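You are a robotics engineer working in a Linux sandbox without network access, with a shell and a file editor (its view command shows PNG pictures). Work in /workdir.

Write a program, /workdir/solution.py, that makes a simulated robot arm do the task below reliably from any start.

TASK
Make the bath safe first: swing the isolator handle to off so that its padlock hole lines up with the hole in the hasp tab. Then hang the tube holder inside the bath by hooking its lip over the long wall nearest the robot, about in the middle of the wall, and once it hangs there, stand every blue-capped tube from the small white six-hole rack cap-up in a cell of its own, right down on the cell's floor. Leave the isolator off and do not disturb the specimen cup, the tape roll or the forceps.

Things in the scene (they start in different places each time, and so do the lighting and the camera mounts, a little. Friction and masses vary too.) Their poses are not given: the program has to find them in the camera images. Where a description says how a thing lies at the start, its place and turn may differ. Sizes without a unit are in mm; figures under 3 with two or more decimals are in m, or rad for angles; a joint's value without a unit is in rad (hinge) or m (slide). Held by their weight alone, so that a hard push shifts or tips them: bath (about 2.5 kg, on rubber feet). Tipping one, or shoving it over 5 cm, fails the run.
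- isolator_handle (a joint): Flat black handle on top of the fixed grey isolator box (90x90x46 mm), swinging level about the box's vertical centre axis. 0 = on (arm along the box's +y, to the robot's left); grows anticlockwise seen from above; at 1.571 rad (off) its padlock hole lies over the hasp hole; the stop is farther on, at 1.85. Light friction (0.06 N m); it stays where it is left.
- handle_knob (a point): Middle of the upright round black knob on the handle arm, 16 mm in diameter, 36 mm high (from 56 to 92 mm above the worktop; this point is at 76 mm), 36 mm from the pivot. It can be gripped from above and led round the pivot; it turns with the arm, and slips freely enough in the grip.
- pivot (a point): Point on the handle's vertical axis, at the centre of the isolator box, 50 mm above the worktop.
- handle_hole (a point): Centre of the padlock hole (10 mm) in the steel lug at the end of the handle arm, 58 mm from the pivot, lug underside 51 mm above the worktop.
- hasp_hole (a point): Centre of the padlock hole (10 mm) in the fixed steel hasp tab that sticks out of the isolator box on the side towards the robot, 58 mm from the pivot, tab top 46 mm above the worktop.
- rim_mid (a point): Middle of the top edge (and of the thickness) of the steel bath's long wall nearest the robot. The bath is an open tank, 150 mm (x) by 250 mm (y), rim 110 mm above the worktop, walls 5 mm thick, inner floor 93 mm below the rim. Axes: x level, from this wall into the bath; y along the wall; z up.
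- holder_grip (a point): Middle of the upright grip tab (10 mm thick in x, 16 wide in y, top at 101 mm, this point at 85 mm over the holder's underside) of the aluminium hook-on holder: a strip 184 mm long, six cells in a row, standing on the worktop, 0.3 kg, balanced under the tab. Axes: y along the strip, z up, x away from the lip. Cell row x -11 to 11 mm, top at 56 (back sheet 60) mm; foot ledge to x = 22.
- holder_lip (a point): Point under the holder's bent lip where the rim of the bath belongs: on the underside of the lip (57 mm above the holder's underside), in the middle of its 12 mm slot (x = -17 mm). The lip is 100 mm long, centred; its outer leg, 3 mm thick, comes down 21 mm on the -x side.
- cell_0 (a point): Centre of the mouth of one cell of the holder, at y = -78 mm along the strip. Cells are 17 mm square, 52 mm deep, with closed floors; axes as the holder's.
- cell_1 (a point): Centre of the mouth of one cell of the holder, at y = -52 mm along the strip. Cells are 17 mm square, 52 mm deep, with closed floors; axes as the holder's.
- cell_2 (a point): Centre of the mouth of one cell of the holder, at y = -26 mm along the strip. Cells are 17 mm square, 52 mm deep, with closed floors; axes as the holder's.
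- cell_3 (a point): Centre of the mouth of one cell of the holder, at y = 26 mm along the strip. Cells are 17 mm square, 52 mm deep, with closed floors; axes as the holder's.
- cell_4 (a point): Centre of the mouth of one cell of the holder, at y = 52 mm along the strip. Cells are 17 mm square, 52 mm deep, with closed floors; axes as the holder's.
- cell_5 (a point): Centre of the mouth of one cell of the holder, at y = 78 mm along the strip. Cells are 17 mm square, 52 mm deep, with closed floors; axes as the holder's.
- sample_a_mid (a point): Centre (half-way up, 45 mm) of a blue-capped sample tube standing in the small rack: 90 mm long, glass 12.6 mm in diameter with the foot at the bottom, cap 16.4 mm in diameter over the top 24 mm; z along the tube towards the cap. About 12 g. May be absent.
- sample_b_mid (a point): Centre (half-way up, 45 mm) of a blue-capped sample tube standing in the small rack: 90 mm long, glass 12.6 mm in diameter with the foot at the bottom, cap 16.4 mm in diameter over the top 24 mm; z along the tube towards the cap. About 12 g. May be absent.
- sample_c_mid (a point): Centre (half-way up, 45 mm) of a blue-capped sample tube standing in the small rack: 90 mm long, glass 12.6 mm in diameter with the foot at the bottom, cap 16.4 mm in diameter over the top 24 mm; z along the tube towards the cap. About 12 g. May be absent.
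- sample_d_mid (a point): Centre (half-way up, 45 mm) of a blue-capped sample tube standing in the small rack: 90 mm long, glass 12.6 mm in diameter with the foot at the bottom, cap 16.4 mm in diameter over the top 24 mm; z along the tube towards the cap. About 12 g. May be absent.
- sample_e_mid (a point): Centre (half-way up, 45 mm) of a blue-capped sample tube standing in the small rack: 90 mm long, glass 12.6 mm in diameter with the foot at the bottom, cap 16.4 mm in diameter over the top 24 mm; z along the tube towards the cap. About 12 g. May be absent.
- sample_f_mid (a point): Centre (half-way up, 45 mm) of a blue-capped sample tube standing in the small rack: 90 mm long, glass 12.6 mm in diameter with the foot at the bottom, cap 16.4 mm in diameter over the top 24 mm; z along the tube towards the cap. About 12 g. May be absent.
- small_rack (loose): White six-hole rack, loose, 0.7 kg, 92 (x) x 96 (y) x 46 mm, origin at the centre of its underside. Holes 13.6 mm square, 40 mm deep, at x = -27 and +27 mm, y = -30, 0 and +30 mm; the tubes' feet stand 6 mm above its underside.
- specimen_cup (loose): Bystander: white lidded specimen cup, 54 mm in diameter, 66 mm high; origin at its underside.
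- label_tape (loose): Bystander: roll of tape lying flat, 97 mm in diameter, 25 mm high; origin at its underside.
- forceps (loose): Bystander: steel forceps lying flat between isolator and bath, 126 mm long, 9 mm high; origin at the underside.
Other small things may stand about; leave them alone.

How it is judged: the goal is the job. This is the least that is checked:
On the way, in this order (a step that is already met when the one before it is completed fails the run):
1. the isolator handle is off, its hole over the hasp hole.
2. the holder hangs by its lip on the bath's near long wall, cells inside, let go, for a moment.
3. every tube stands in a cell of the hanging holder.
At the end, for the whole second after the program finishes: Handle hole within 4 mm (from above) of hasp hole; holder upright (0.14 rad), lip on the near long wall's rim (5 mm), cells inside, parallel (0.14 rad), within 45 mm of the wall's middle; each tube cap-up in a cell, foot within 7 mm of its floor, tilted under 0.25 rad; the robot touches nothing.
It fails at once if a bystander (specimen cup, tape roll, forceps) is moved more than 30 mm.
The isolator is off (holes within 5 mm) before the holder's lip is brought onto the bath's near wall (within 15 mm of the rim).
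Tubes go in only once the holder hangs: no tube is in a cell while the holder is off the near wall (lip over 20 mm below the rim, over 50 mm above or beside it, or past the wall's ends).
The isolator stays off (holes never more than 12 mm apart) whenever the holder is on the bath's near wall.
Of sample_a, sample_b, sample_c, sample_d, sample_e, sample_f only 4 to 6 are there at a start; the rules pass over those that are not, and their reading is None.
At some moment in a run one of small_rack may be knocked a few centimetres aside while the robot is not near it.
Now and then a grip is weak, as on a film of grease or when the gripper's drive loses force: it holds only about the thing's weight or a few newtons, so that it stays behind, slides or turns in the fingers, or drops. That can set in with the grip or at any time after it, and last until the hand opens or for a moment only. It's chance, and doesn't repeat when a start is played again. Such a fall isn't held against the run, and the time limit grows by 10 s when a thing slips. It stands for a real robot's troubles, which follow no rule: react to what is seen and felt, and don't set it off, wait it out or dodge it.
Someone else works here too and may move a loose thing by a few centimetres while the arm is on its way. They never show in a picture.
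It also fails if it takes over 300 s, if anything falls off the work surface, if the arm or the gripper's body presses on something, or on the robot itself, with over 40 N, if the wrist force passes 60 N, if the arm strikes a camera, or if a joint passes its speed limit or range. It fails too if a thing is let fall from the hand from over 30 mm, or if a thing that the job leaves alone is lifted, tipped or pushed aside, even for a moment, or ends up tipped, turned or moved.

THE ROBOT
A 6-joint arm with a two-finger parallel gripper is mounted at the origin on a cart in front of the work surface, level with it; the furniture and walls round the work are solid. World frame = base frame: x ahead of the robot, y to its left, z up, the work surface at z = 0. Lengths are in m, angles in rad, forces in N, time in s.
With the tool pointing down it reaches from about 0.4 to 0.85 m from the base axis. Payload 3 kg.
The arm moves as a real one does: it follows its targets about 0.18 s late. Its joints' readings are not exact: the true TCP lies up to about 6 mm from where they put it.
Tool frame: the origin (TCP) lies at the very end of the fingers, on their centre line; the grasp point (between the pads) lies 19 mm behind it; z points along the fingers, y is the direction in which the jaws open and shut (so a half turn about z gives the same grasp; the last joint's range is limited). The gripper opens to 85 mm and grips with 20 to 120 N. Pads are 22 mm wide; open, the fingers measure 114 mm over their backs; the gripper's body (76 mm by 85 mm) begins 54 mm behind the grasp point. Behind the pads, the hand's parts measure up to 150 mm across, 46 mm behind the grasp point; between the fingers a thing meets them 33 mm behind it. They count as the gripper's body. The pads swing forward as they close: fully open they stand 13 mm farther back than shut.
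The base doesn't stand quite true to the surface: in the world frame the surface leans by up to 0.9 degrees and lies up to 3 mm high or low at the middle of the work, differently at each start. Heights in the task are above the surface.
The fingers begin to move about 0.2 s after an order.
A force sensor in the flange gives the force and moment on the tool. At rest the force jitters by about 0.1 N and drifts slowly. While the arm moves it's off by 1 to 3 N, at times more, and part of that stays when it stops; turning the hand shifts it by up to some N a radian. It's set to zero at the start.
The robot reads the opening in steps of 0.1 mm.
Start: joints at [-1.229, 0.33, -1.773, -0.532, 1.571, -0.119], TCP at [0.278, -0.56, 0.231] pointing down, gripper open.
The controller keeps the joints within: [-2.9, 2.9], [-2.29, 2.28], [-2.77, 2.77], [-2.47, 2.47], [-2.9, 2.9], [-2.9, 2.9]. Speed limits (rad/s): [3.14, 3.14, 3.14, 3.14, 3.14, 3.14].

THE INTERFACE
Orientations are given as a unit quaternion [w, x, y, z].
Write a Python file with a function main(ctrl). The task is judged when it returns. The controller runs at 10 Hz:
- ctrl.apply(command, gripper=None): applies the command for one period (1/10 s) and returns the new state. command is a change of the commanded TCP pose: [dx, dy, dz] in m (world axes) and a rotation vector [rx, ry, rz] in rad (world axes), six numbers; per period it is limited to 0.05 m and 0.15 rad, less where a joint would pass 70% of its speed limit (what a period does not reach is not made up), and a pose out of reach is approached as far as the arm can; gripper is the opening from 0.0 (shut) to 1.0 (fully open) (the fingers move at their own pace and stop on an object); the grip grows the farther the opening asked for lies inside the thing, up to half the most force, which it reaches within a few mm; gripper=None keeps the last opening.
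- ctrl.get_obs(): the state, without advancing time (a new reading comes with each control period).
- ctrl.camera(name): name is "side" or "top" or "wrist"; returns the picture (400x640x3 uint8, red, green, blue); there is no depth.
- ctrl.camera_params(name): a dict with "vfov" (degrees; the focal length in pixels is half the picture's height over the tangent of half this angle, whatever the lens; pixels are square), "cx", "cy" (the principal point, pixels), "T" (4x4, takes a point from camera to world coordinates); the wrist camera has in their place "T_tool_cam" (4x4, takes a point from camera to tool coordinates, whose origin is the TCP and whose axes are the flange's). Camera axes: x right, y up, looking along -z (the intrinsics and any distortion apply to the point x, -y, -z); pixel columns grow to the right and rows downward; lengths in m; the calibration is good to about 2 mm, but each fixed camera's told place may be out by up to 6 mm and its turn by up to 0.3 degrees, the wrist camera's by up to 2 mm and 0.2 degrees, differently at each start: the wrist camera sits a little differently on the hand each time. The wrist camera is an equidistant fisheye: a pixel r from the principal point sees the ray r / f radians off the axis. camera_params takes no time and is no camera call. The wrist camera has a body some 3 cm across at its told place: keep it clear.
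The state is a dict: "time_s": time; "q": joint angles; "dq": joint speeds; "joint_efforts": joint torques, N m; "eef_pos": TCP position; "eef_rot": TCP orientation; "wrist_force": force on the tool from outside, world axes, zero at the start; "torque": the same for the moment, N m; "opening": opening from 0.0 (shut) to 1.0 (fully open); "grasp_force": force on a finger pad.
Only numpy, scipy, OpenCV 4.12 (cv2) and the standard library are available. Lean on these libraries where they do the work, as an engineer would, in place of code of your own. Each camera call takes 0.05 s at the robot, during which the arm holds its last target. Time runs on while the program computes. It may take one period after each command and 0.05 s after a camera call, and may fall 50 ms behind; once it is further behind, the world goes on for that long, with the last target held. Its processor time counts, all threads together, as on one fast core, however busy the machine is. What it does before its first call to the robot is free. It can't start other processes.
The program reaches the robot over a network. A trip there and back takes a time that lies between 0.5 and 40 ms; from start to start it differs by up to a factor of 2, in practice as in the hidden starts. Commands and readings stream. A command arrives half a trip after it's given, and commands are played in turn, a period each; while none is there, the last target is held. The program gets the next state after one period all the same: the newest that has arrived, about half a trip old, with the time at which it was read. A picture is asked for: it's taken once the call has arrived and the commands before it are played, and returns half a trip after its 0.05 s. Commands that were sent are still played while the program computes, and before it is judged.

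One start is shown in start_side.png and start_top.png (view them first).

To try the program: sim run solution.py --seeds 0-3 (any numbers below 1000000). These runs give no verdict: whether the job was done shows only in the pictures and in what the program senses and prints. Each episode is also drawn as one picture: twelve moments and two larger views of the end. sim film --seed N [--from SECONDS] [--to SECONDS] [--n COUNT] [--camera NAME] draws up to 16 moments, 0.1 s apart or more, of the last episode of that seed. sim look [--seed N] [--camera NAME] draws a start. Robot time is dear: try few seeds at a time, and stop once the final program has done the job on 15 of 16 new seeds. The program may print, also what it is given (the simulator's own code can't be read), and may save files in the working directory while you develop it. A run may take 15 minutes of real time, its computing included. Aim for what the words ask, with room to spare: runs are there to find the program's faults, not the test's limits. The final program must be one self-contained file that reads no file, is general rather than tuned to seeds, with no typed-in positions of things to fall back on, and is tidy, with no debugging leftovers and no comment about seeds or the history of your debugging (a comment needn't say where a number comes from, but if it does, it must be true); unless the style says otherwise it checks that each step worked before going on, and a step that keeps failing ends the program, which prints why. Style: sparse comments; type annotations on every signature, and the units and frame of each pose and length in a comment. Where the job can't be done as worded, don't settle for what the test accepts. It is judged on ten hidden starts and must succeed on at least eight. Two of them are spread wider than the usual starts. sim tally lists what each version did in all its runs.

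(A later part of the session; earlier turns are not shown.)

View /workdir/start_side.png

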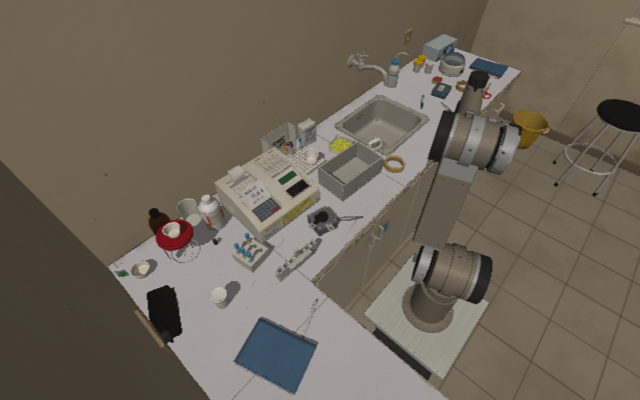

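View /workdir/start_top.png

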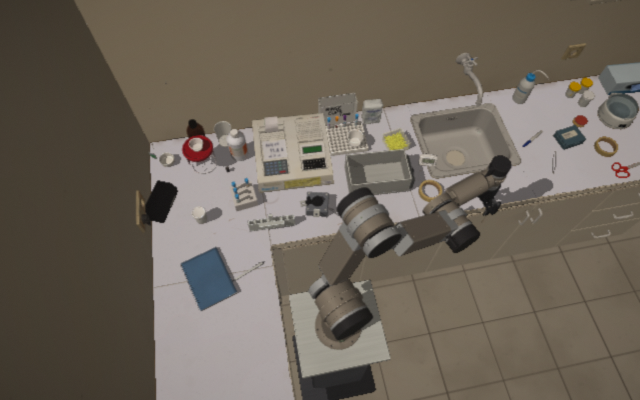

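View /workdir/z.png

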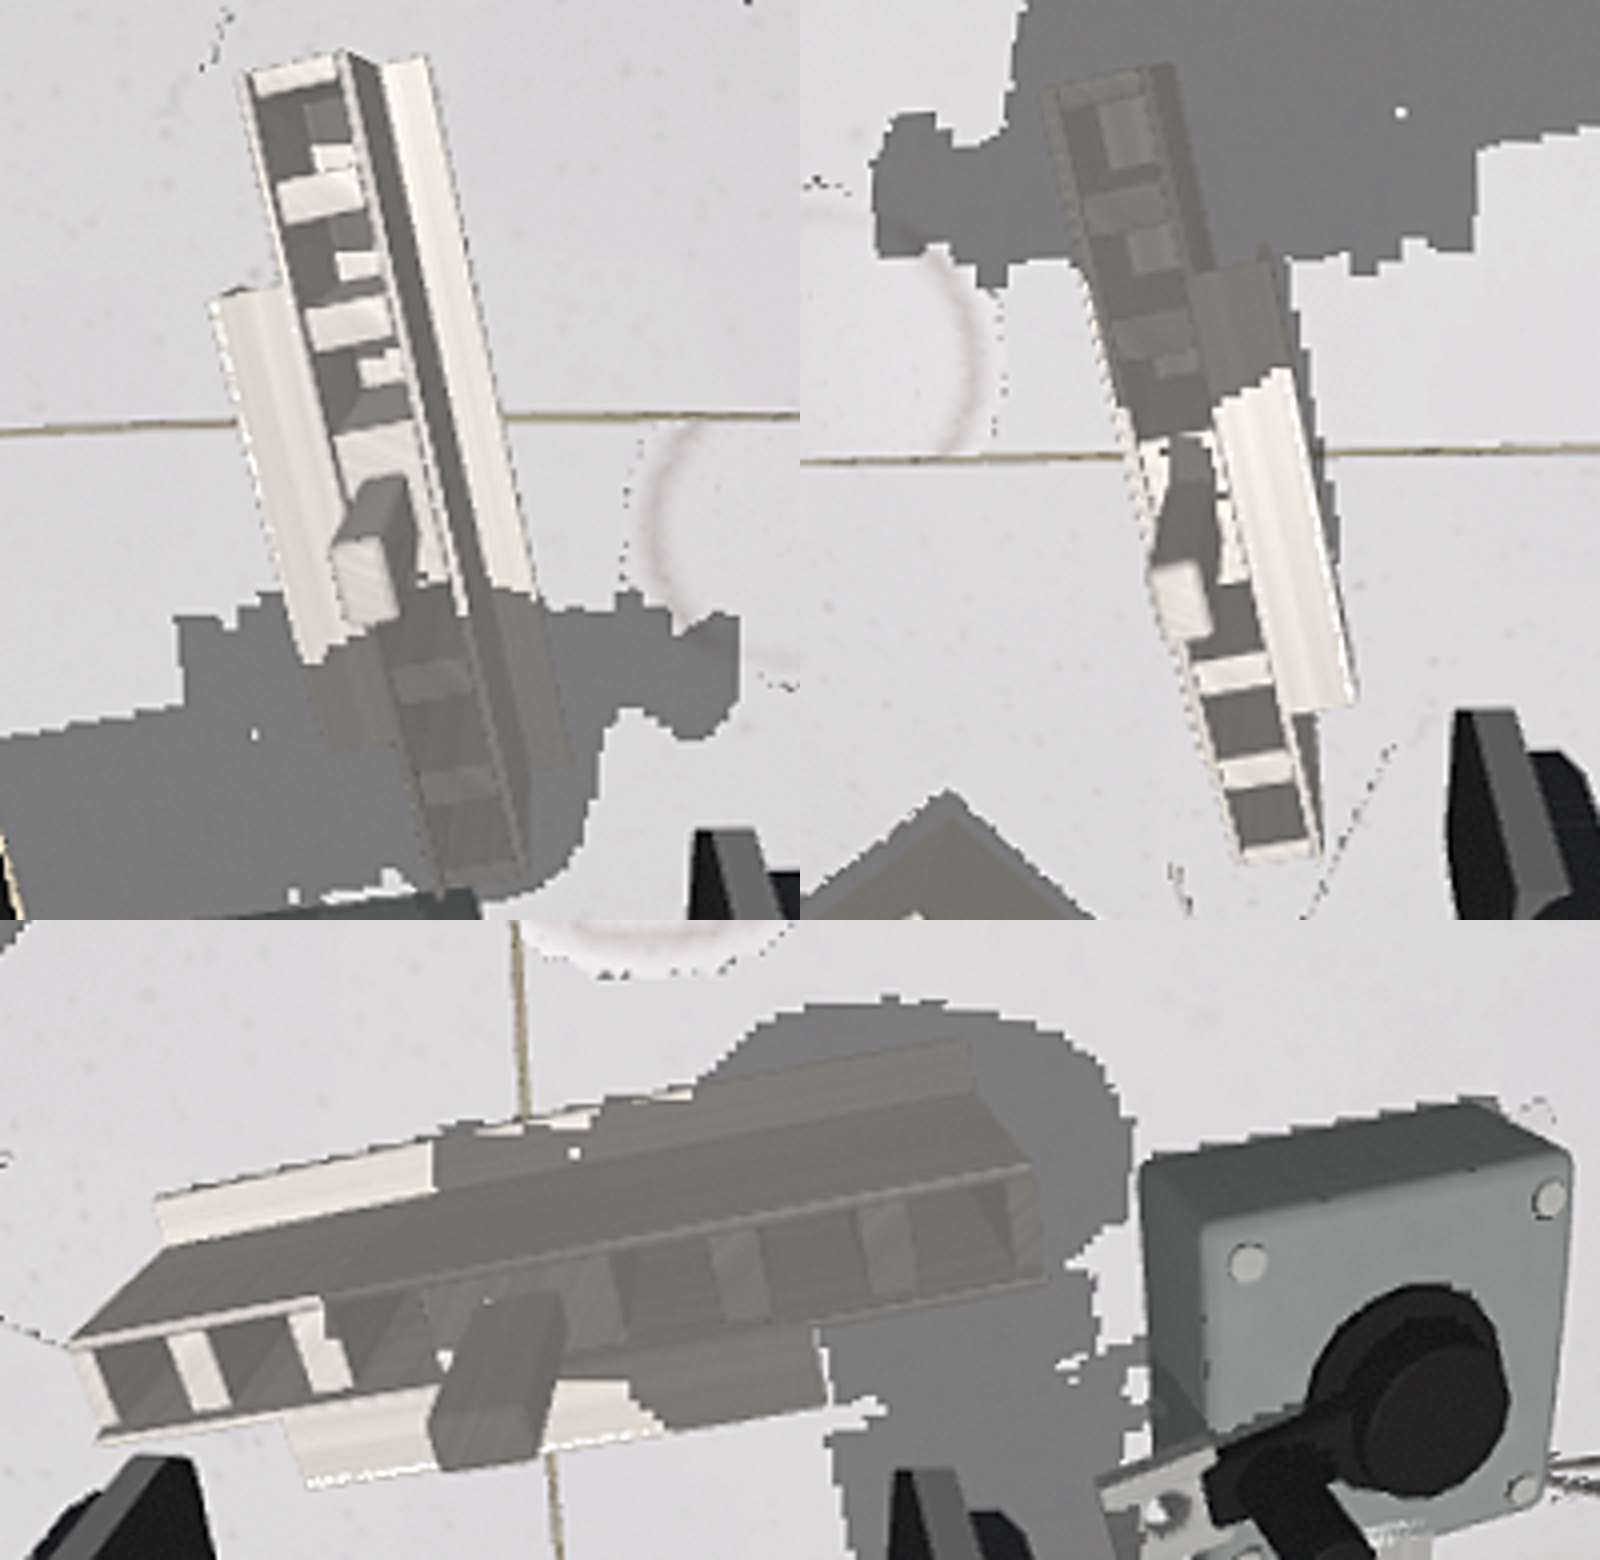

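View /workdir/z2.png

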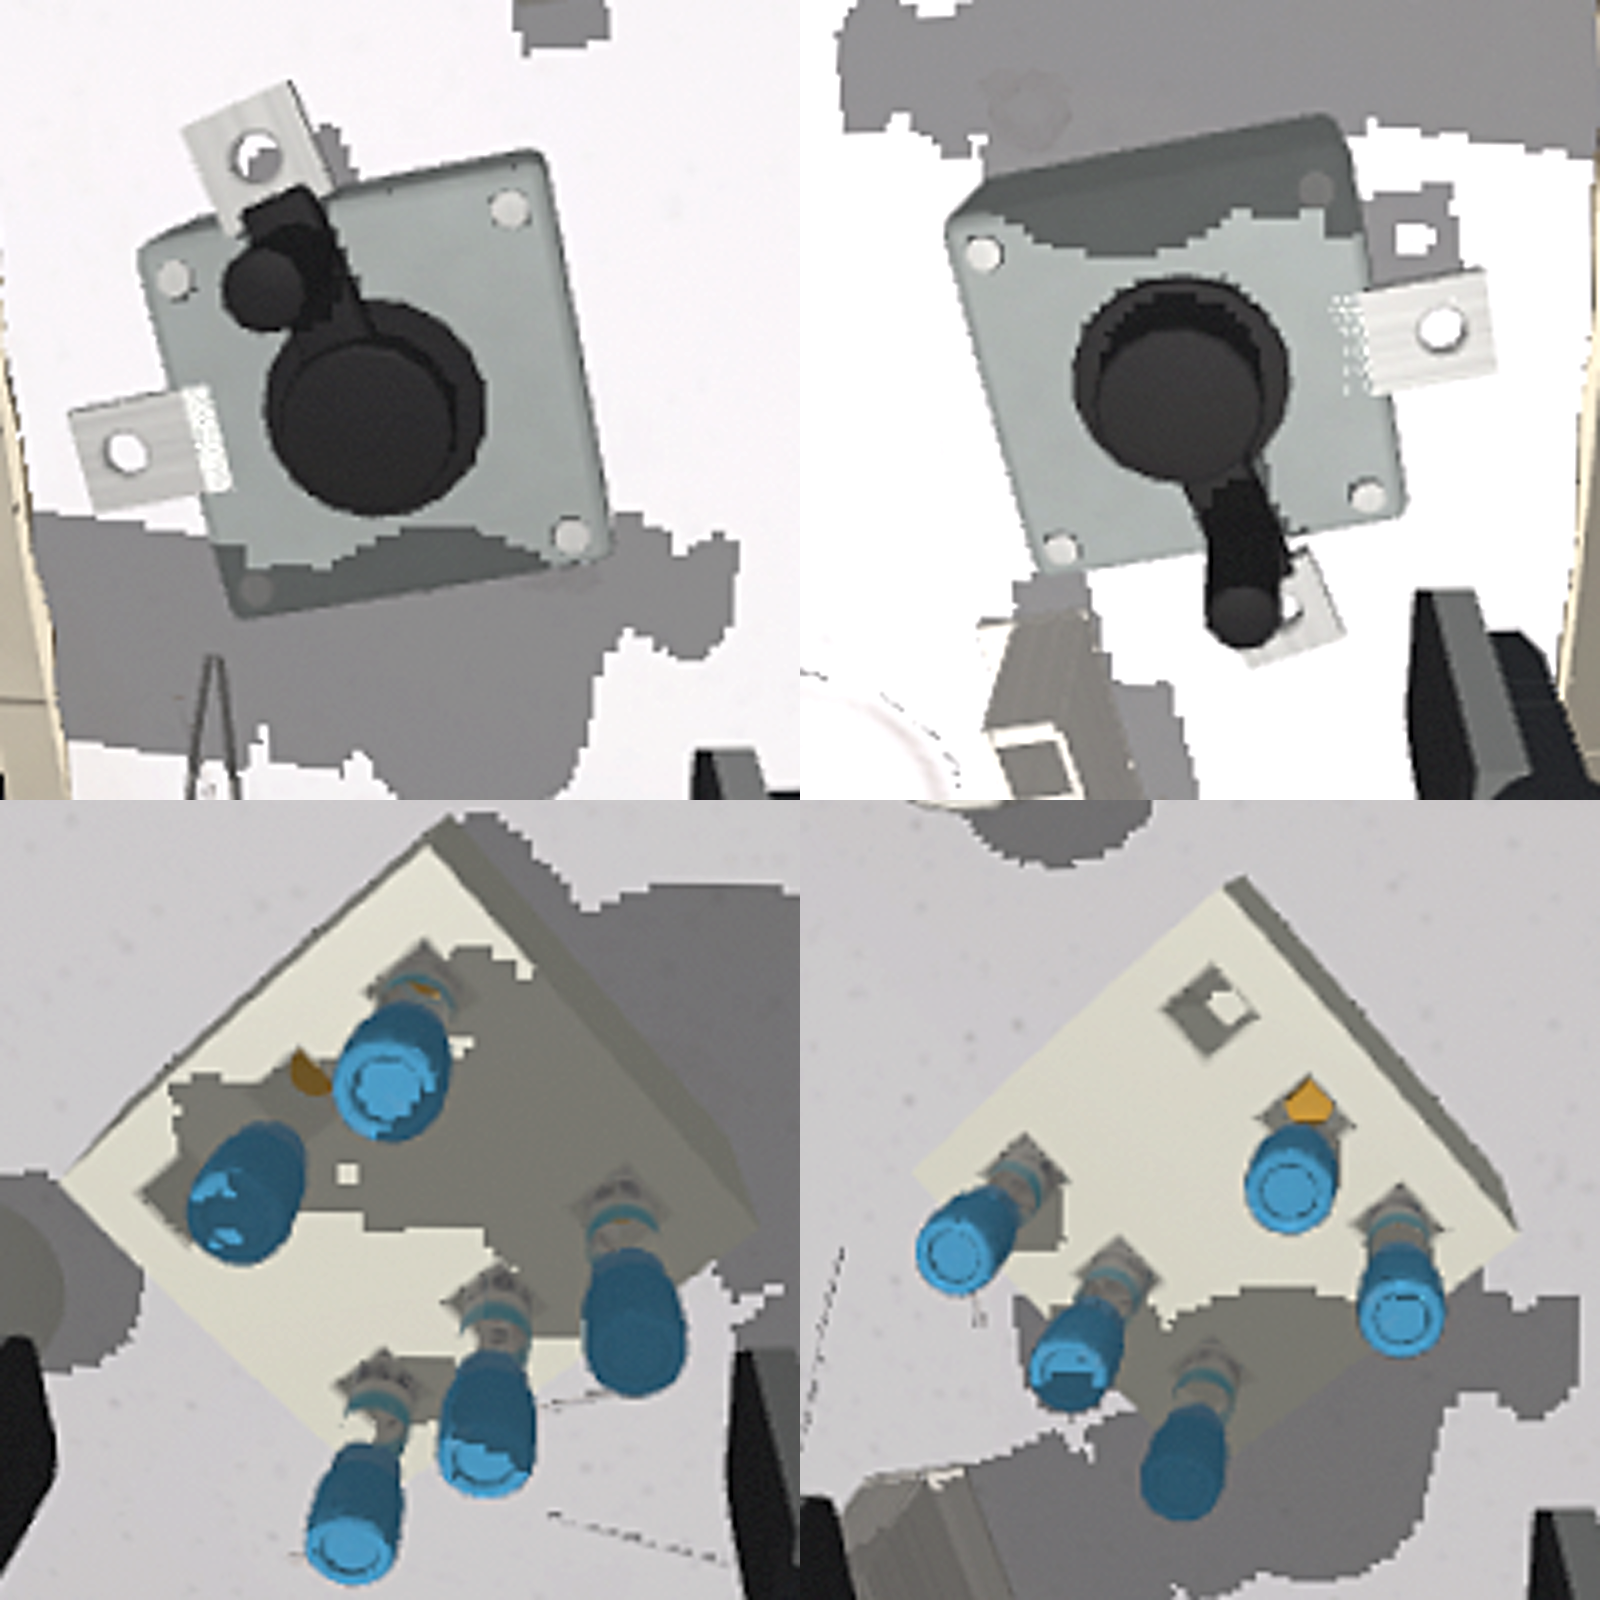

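```bash
cd /workdir && cat > dev/lib.py <<'E'
import numpy as np, cv2, pickle, glob
from scipy.spatial.transform import Rotation as R
def tool(o):
    T=np.eye(4);q=o['eef_rot'];T[:3,:3]=R.from_quat([q[1],q[2],q[3],q[0]]).as_matrix();T[:3,3]=o['eef_pos'];return T
def proj(par,T,P):
    c=(P-T[:3,3])@T[:3,:3]; x,y,z=c[...,0],-c[...,1],-c[...,2]
    f=200/np.tan(np.radians(par['vfov']/2)); r=np.hypot(x,y)+1e-12
    k=f*np.arctan2(r,z)/r
    return np.stack([par['cx']+k*x,par['cy']+k*y],-1)
def rect(im,par,T,c,yaw,z,w,h,s):
    a=(np.arange(h)-h/2)*-s;b=(np.arange(w)-w/2)*-s
    A,B=np.meshgrid(a,b,indexing='ij')
    P=np.stack([c[0]+A*np.cos(yaw)-B*np.sin(yaw),c[1]+A*np.sin(yaw)+B*np.cos(yaw),0*A+z],-1)
    uv=proj(par,T,P).astype('f')
    return cv2.remap(im,uv,None,cv2.INTER_CUBIC)
E
cat > dev/t2.py <<'E'
from lib import *
D=pickle.load(open(glob.glob('data/p1_*')[0],'rb'));par=D['par']['wrist']
V={x['name']:x for x in D['out']}
def r(n,*a):
    x=V[n];return cv2.convertScaleAbs(rect(x['im'][...,::-1],par,tool(x['obs'])@par['T_tool_cam'],*a),alpha=1.4)
def grid(o,st):
    h,w=o.shape[:2];p=o.copy()
    for i in range(h//2%st,h,st): cv2.line(p,(0,i),(w,i),(0,0,255) if i!=h//2 else (255,0,0))
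    for i in range(w//2%st,w,st): cv2.line(p,(i,0),(i,h),(0,0,255) if i!=w//2 else (255,0,0))
    return cv2.addWeighted(o,.75,p,.25,0)
cv2.imwrite('z.png',cv2.vconcat([grid(r(n,(0.496,0.183),0.175,0.056,1400,420,1/6000),60) for n in ('holder1.6','holder0.0','holder-1.6','holderlow')]))
ims=[grid(r(n,(0.478,0.005),0.175,0.046,800,800,1/5000),50) for n in ('iso1.6','iso0.0','iso-1.6','s0.0')]
cv2.imwrite('z2.png',cv2.vconcat([cv2.hconcat(ims[:2]),cv2.hconcat(ims[2:])]))
E
python3 dev/t2.py
```

View /workdir/z.png

View /workdir/z2.png

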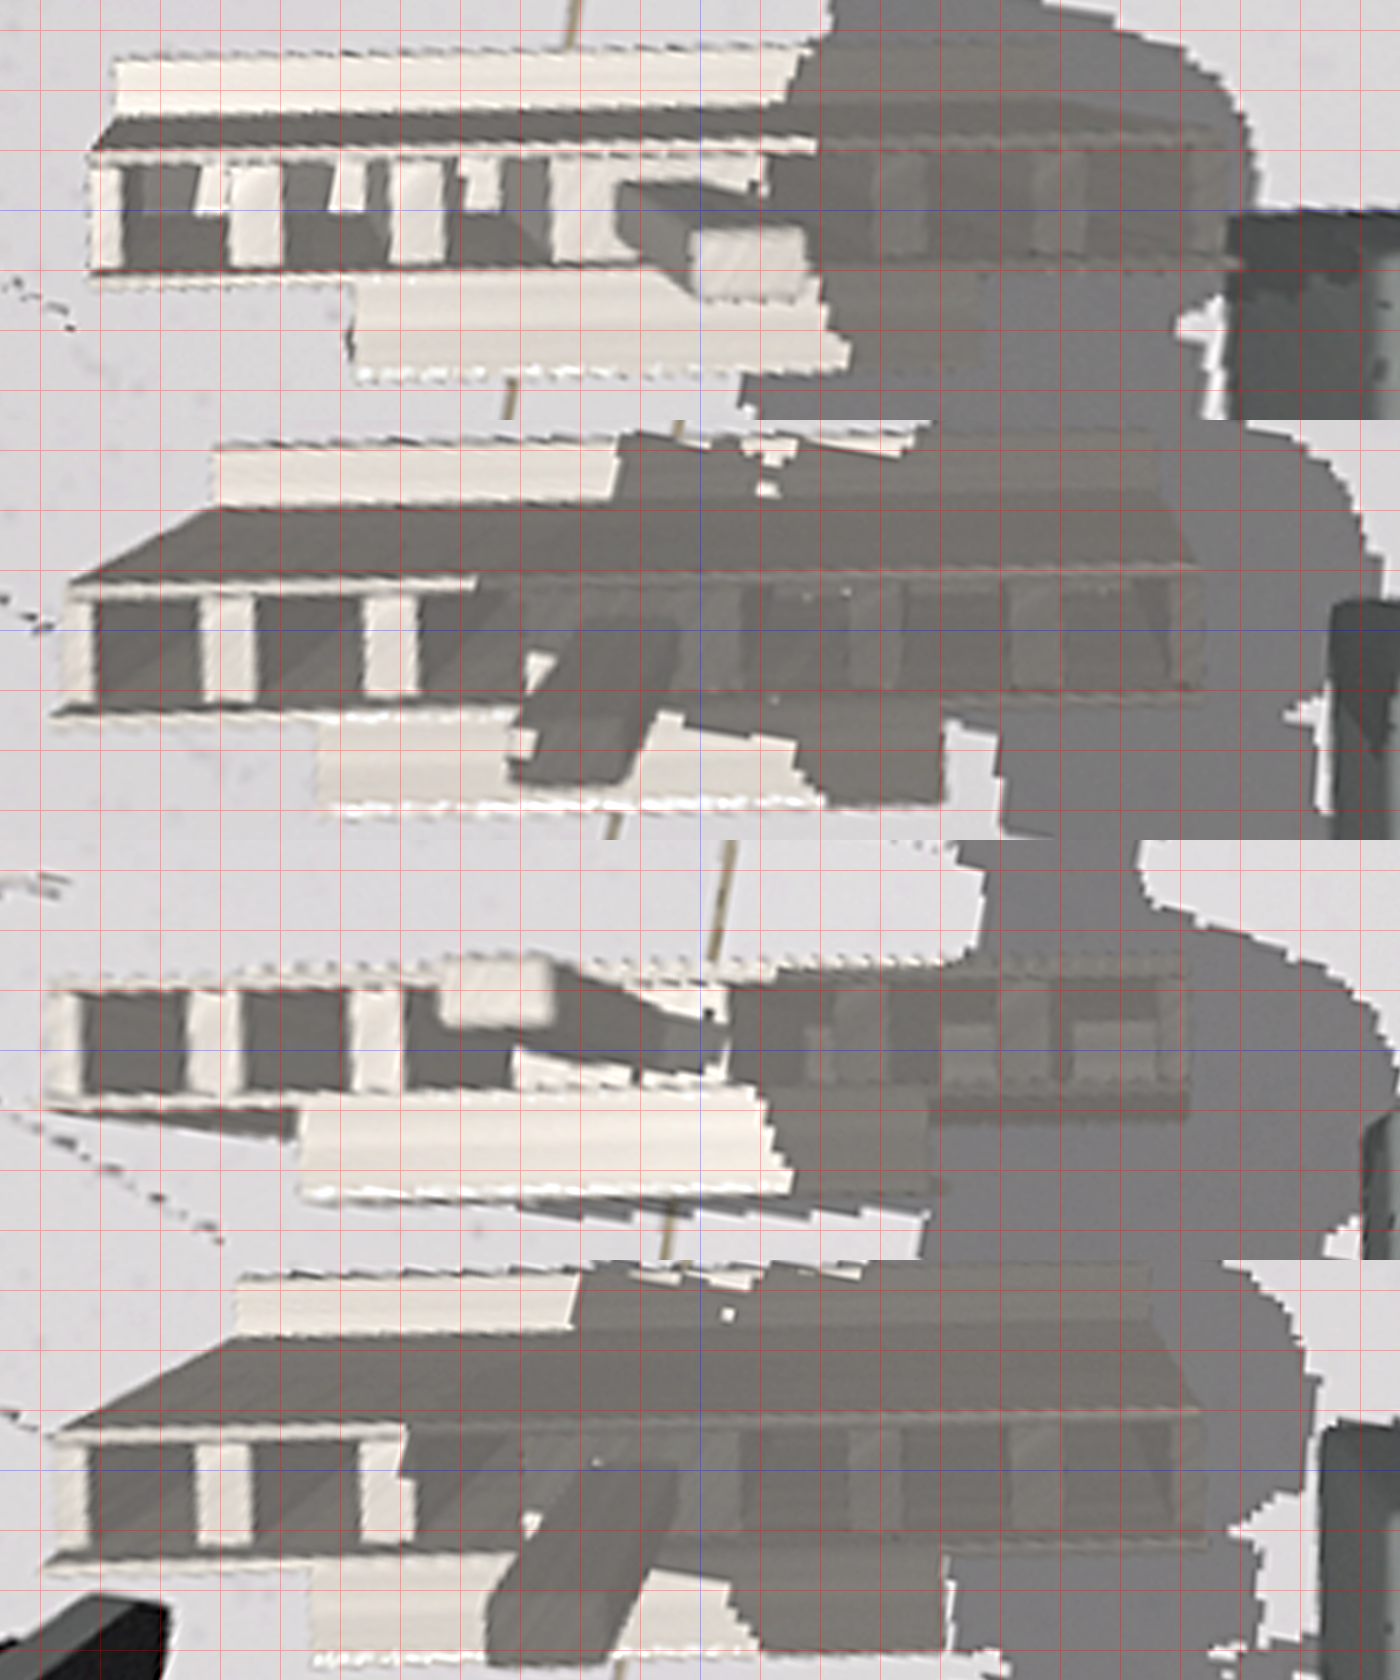

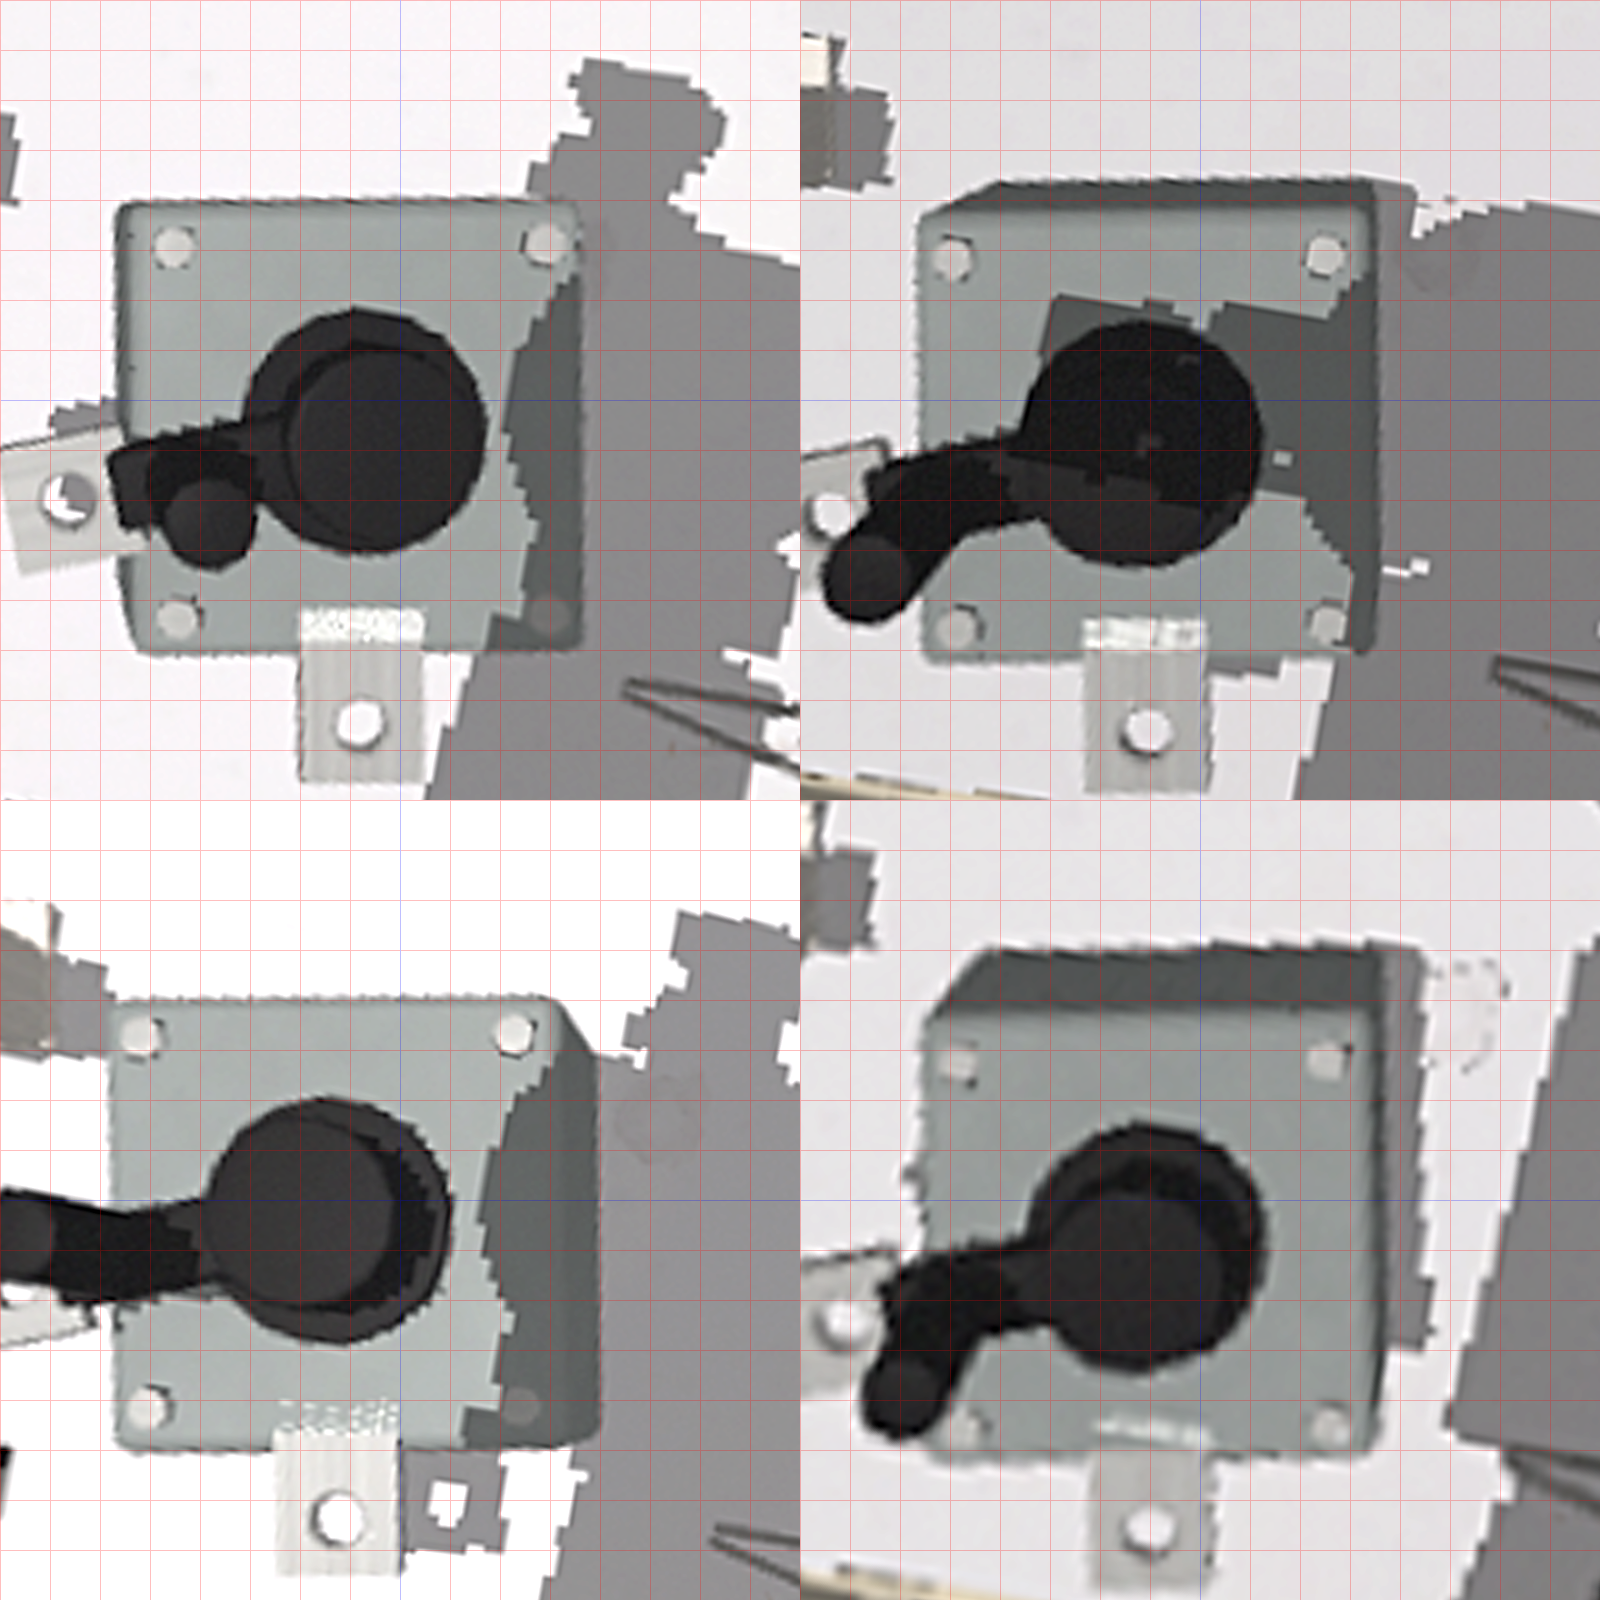

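```bash
cd /workdir && cat > dev/t3.py <<'E'
from lib import *
D=pickle.load(open(glob.glob('data/p1_*')[0],'rb'));par=D['par']['wrist']
V={x['name']:x for x in D['out']}
ims=[]
for n,z in (('rack1.6',-0.013),('g0.5',-0.003),('g0.2',-0.0005),('g0.0',0)):
    x=V[n];s=5;x0,y0=120,240
    im=cv2.resize(x['im'][y0:y0+90,x0:x0+320,::-1],None,fx=s,fy=s,interpolation=cv2.INTER_CUBIC)
    im=(255*(im/255.)**.5).astype('u1')
    w=x['obs']['opening']*0.0425
    for sg in (1,-1):
      for P in ([[.011,sg*w,z-.0375],[.011,sg*w,z],[-.011,sg*w,z],[-.011,sg*w,z-.0375]],[[.011,sg*w,z],[.011,sg*(w+.0075),z],[.011,sg*(w+.0075),z-.0375]]):
        uv=(proj(par,par['T_tool_cam'],np.array(P))-[x0,y0]+.5)*s-.5
        cv2.polylines(im,[np.round(uv).astype(int)],False,(0,0,255))
    ims.append(im)
cv2.imwrite('z.png',cv2.vconcat(ims))
E
python3 dev/t3.py
```

View /workdir/z.png

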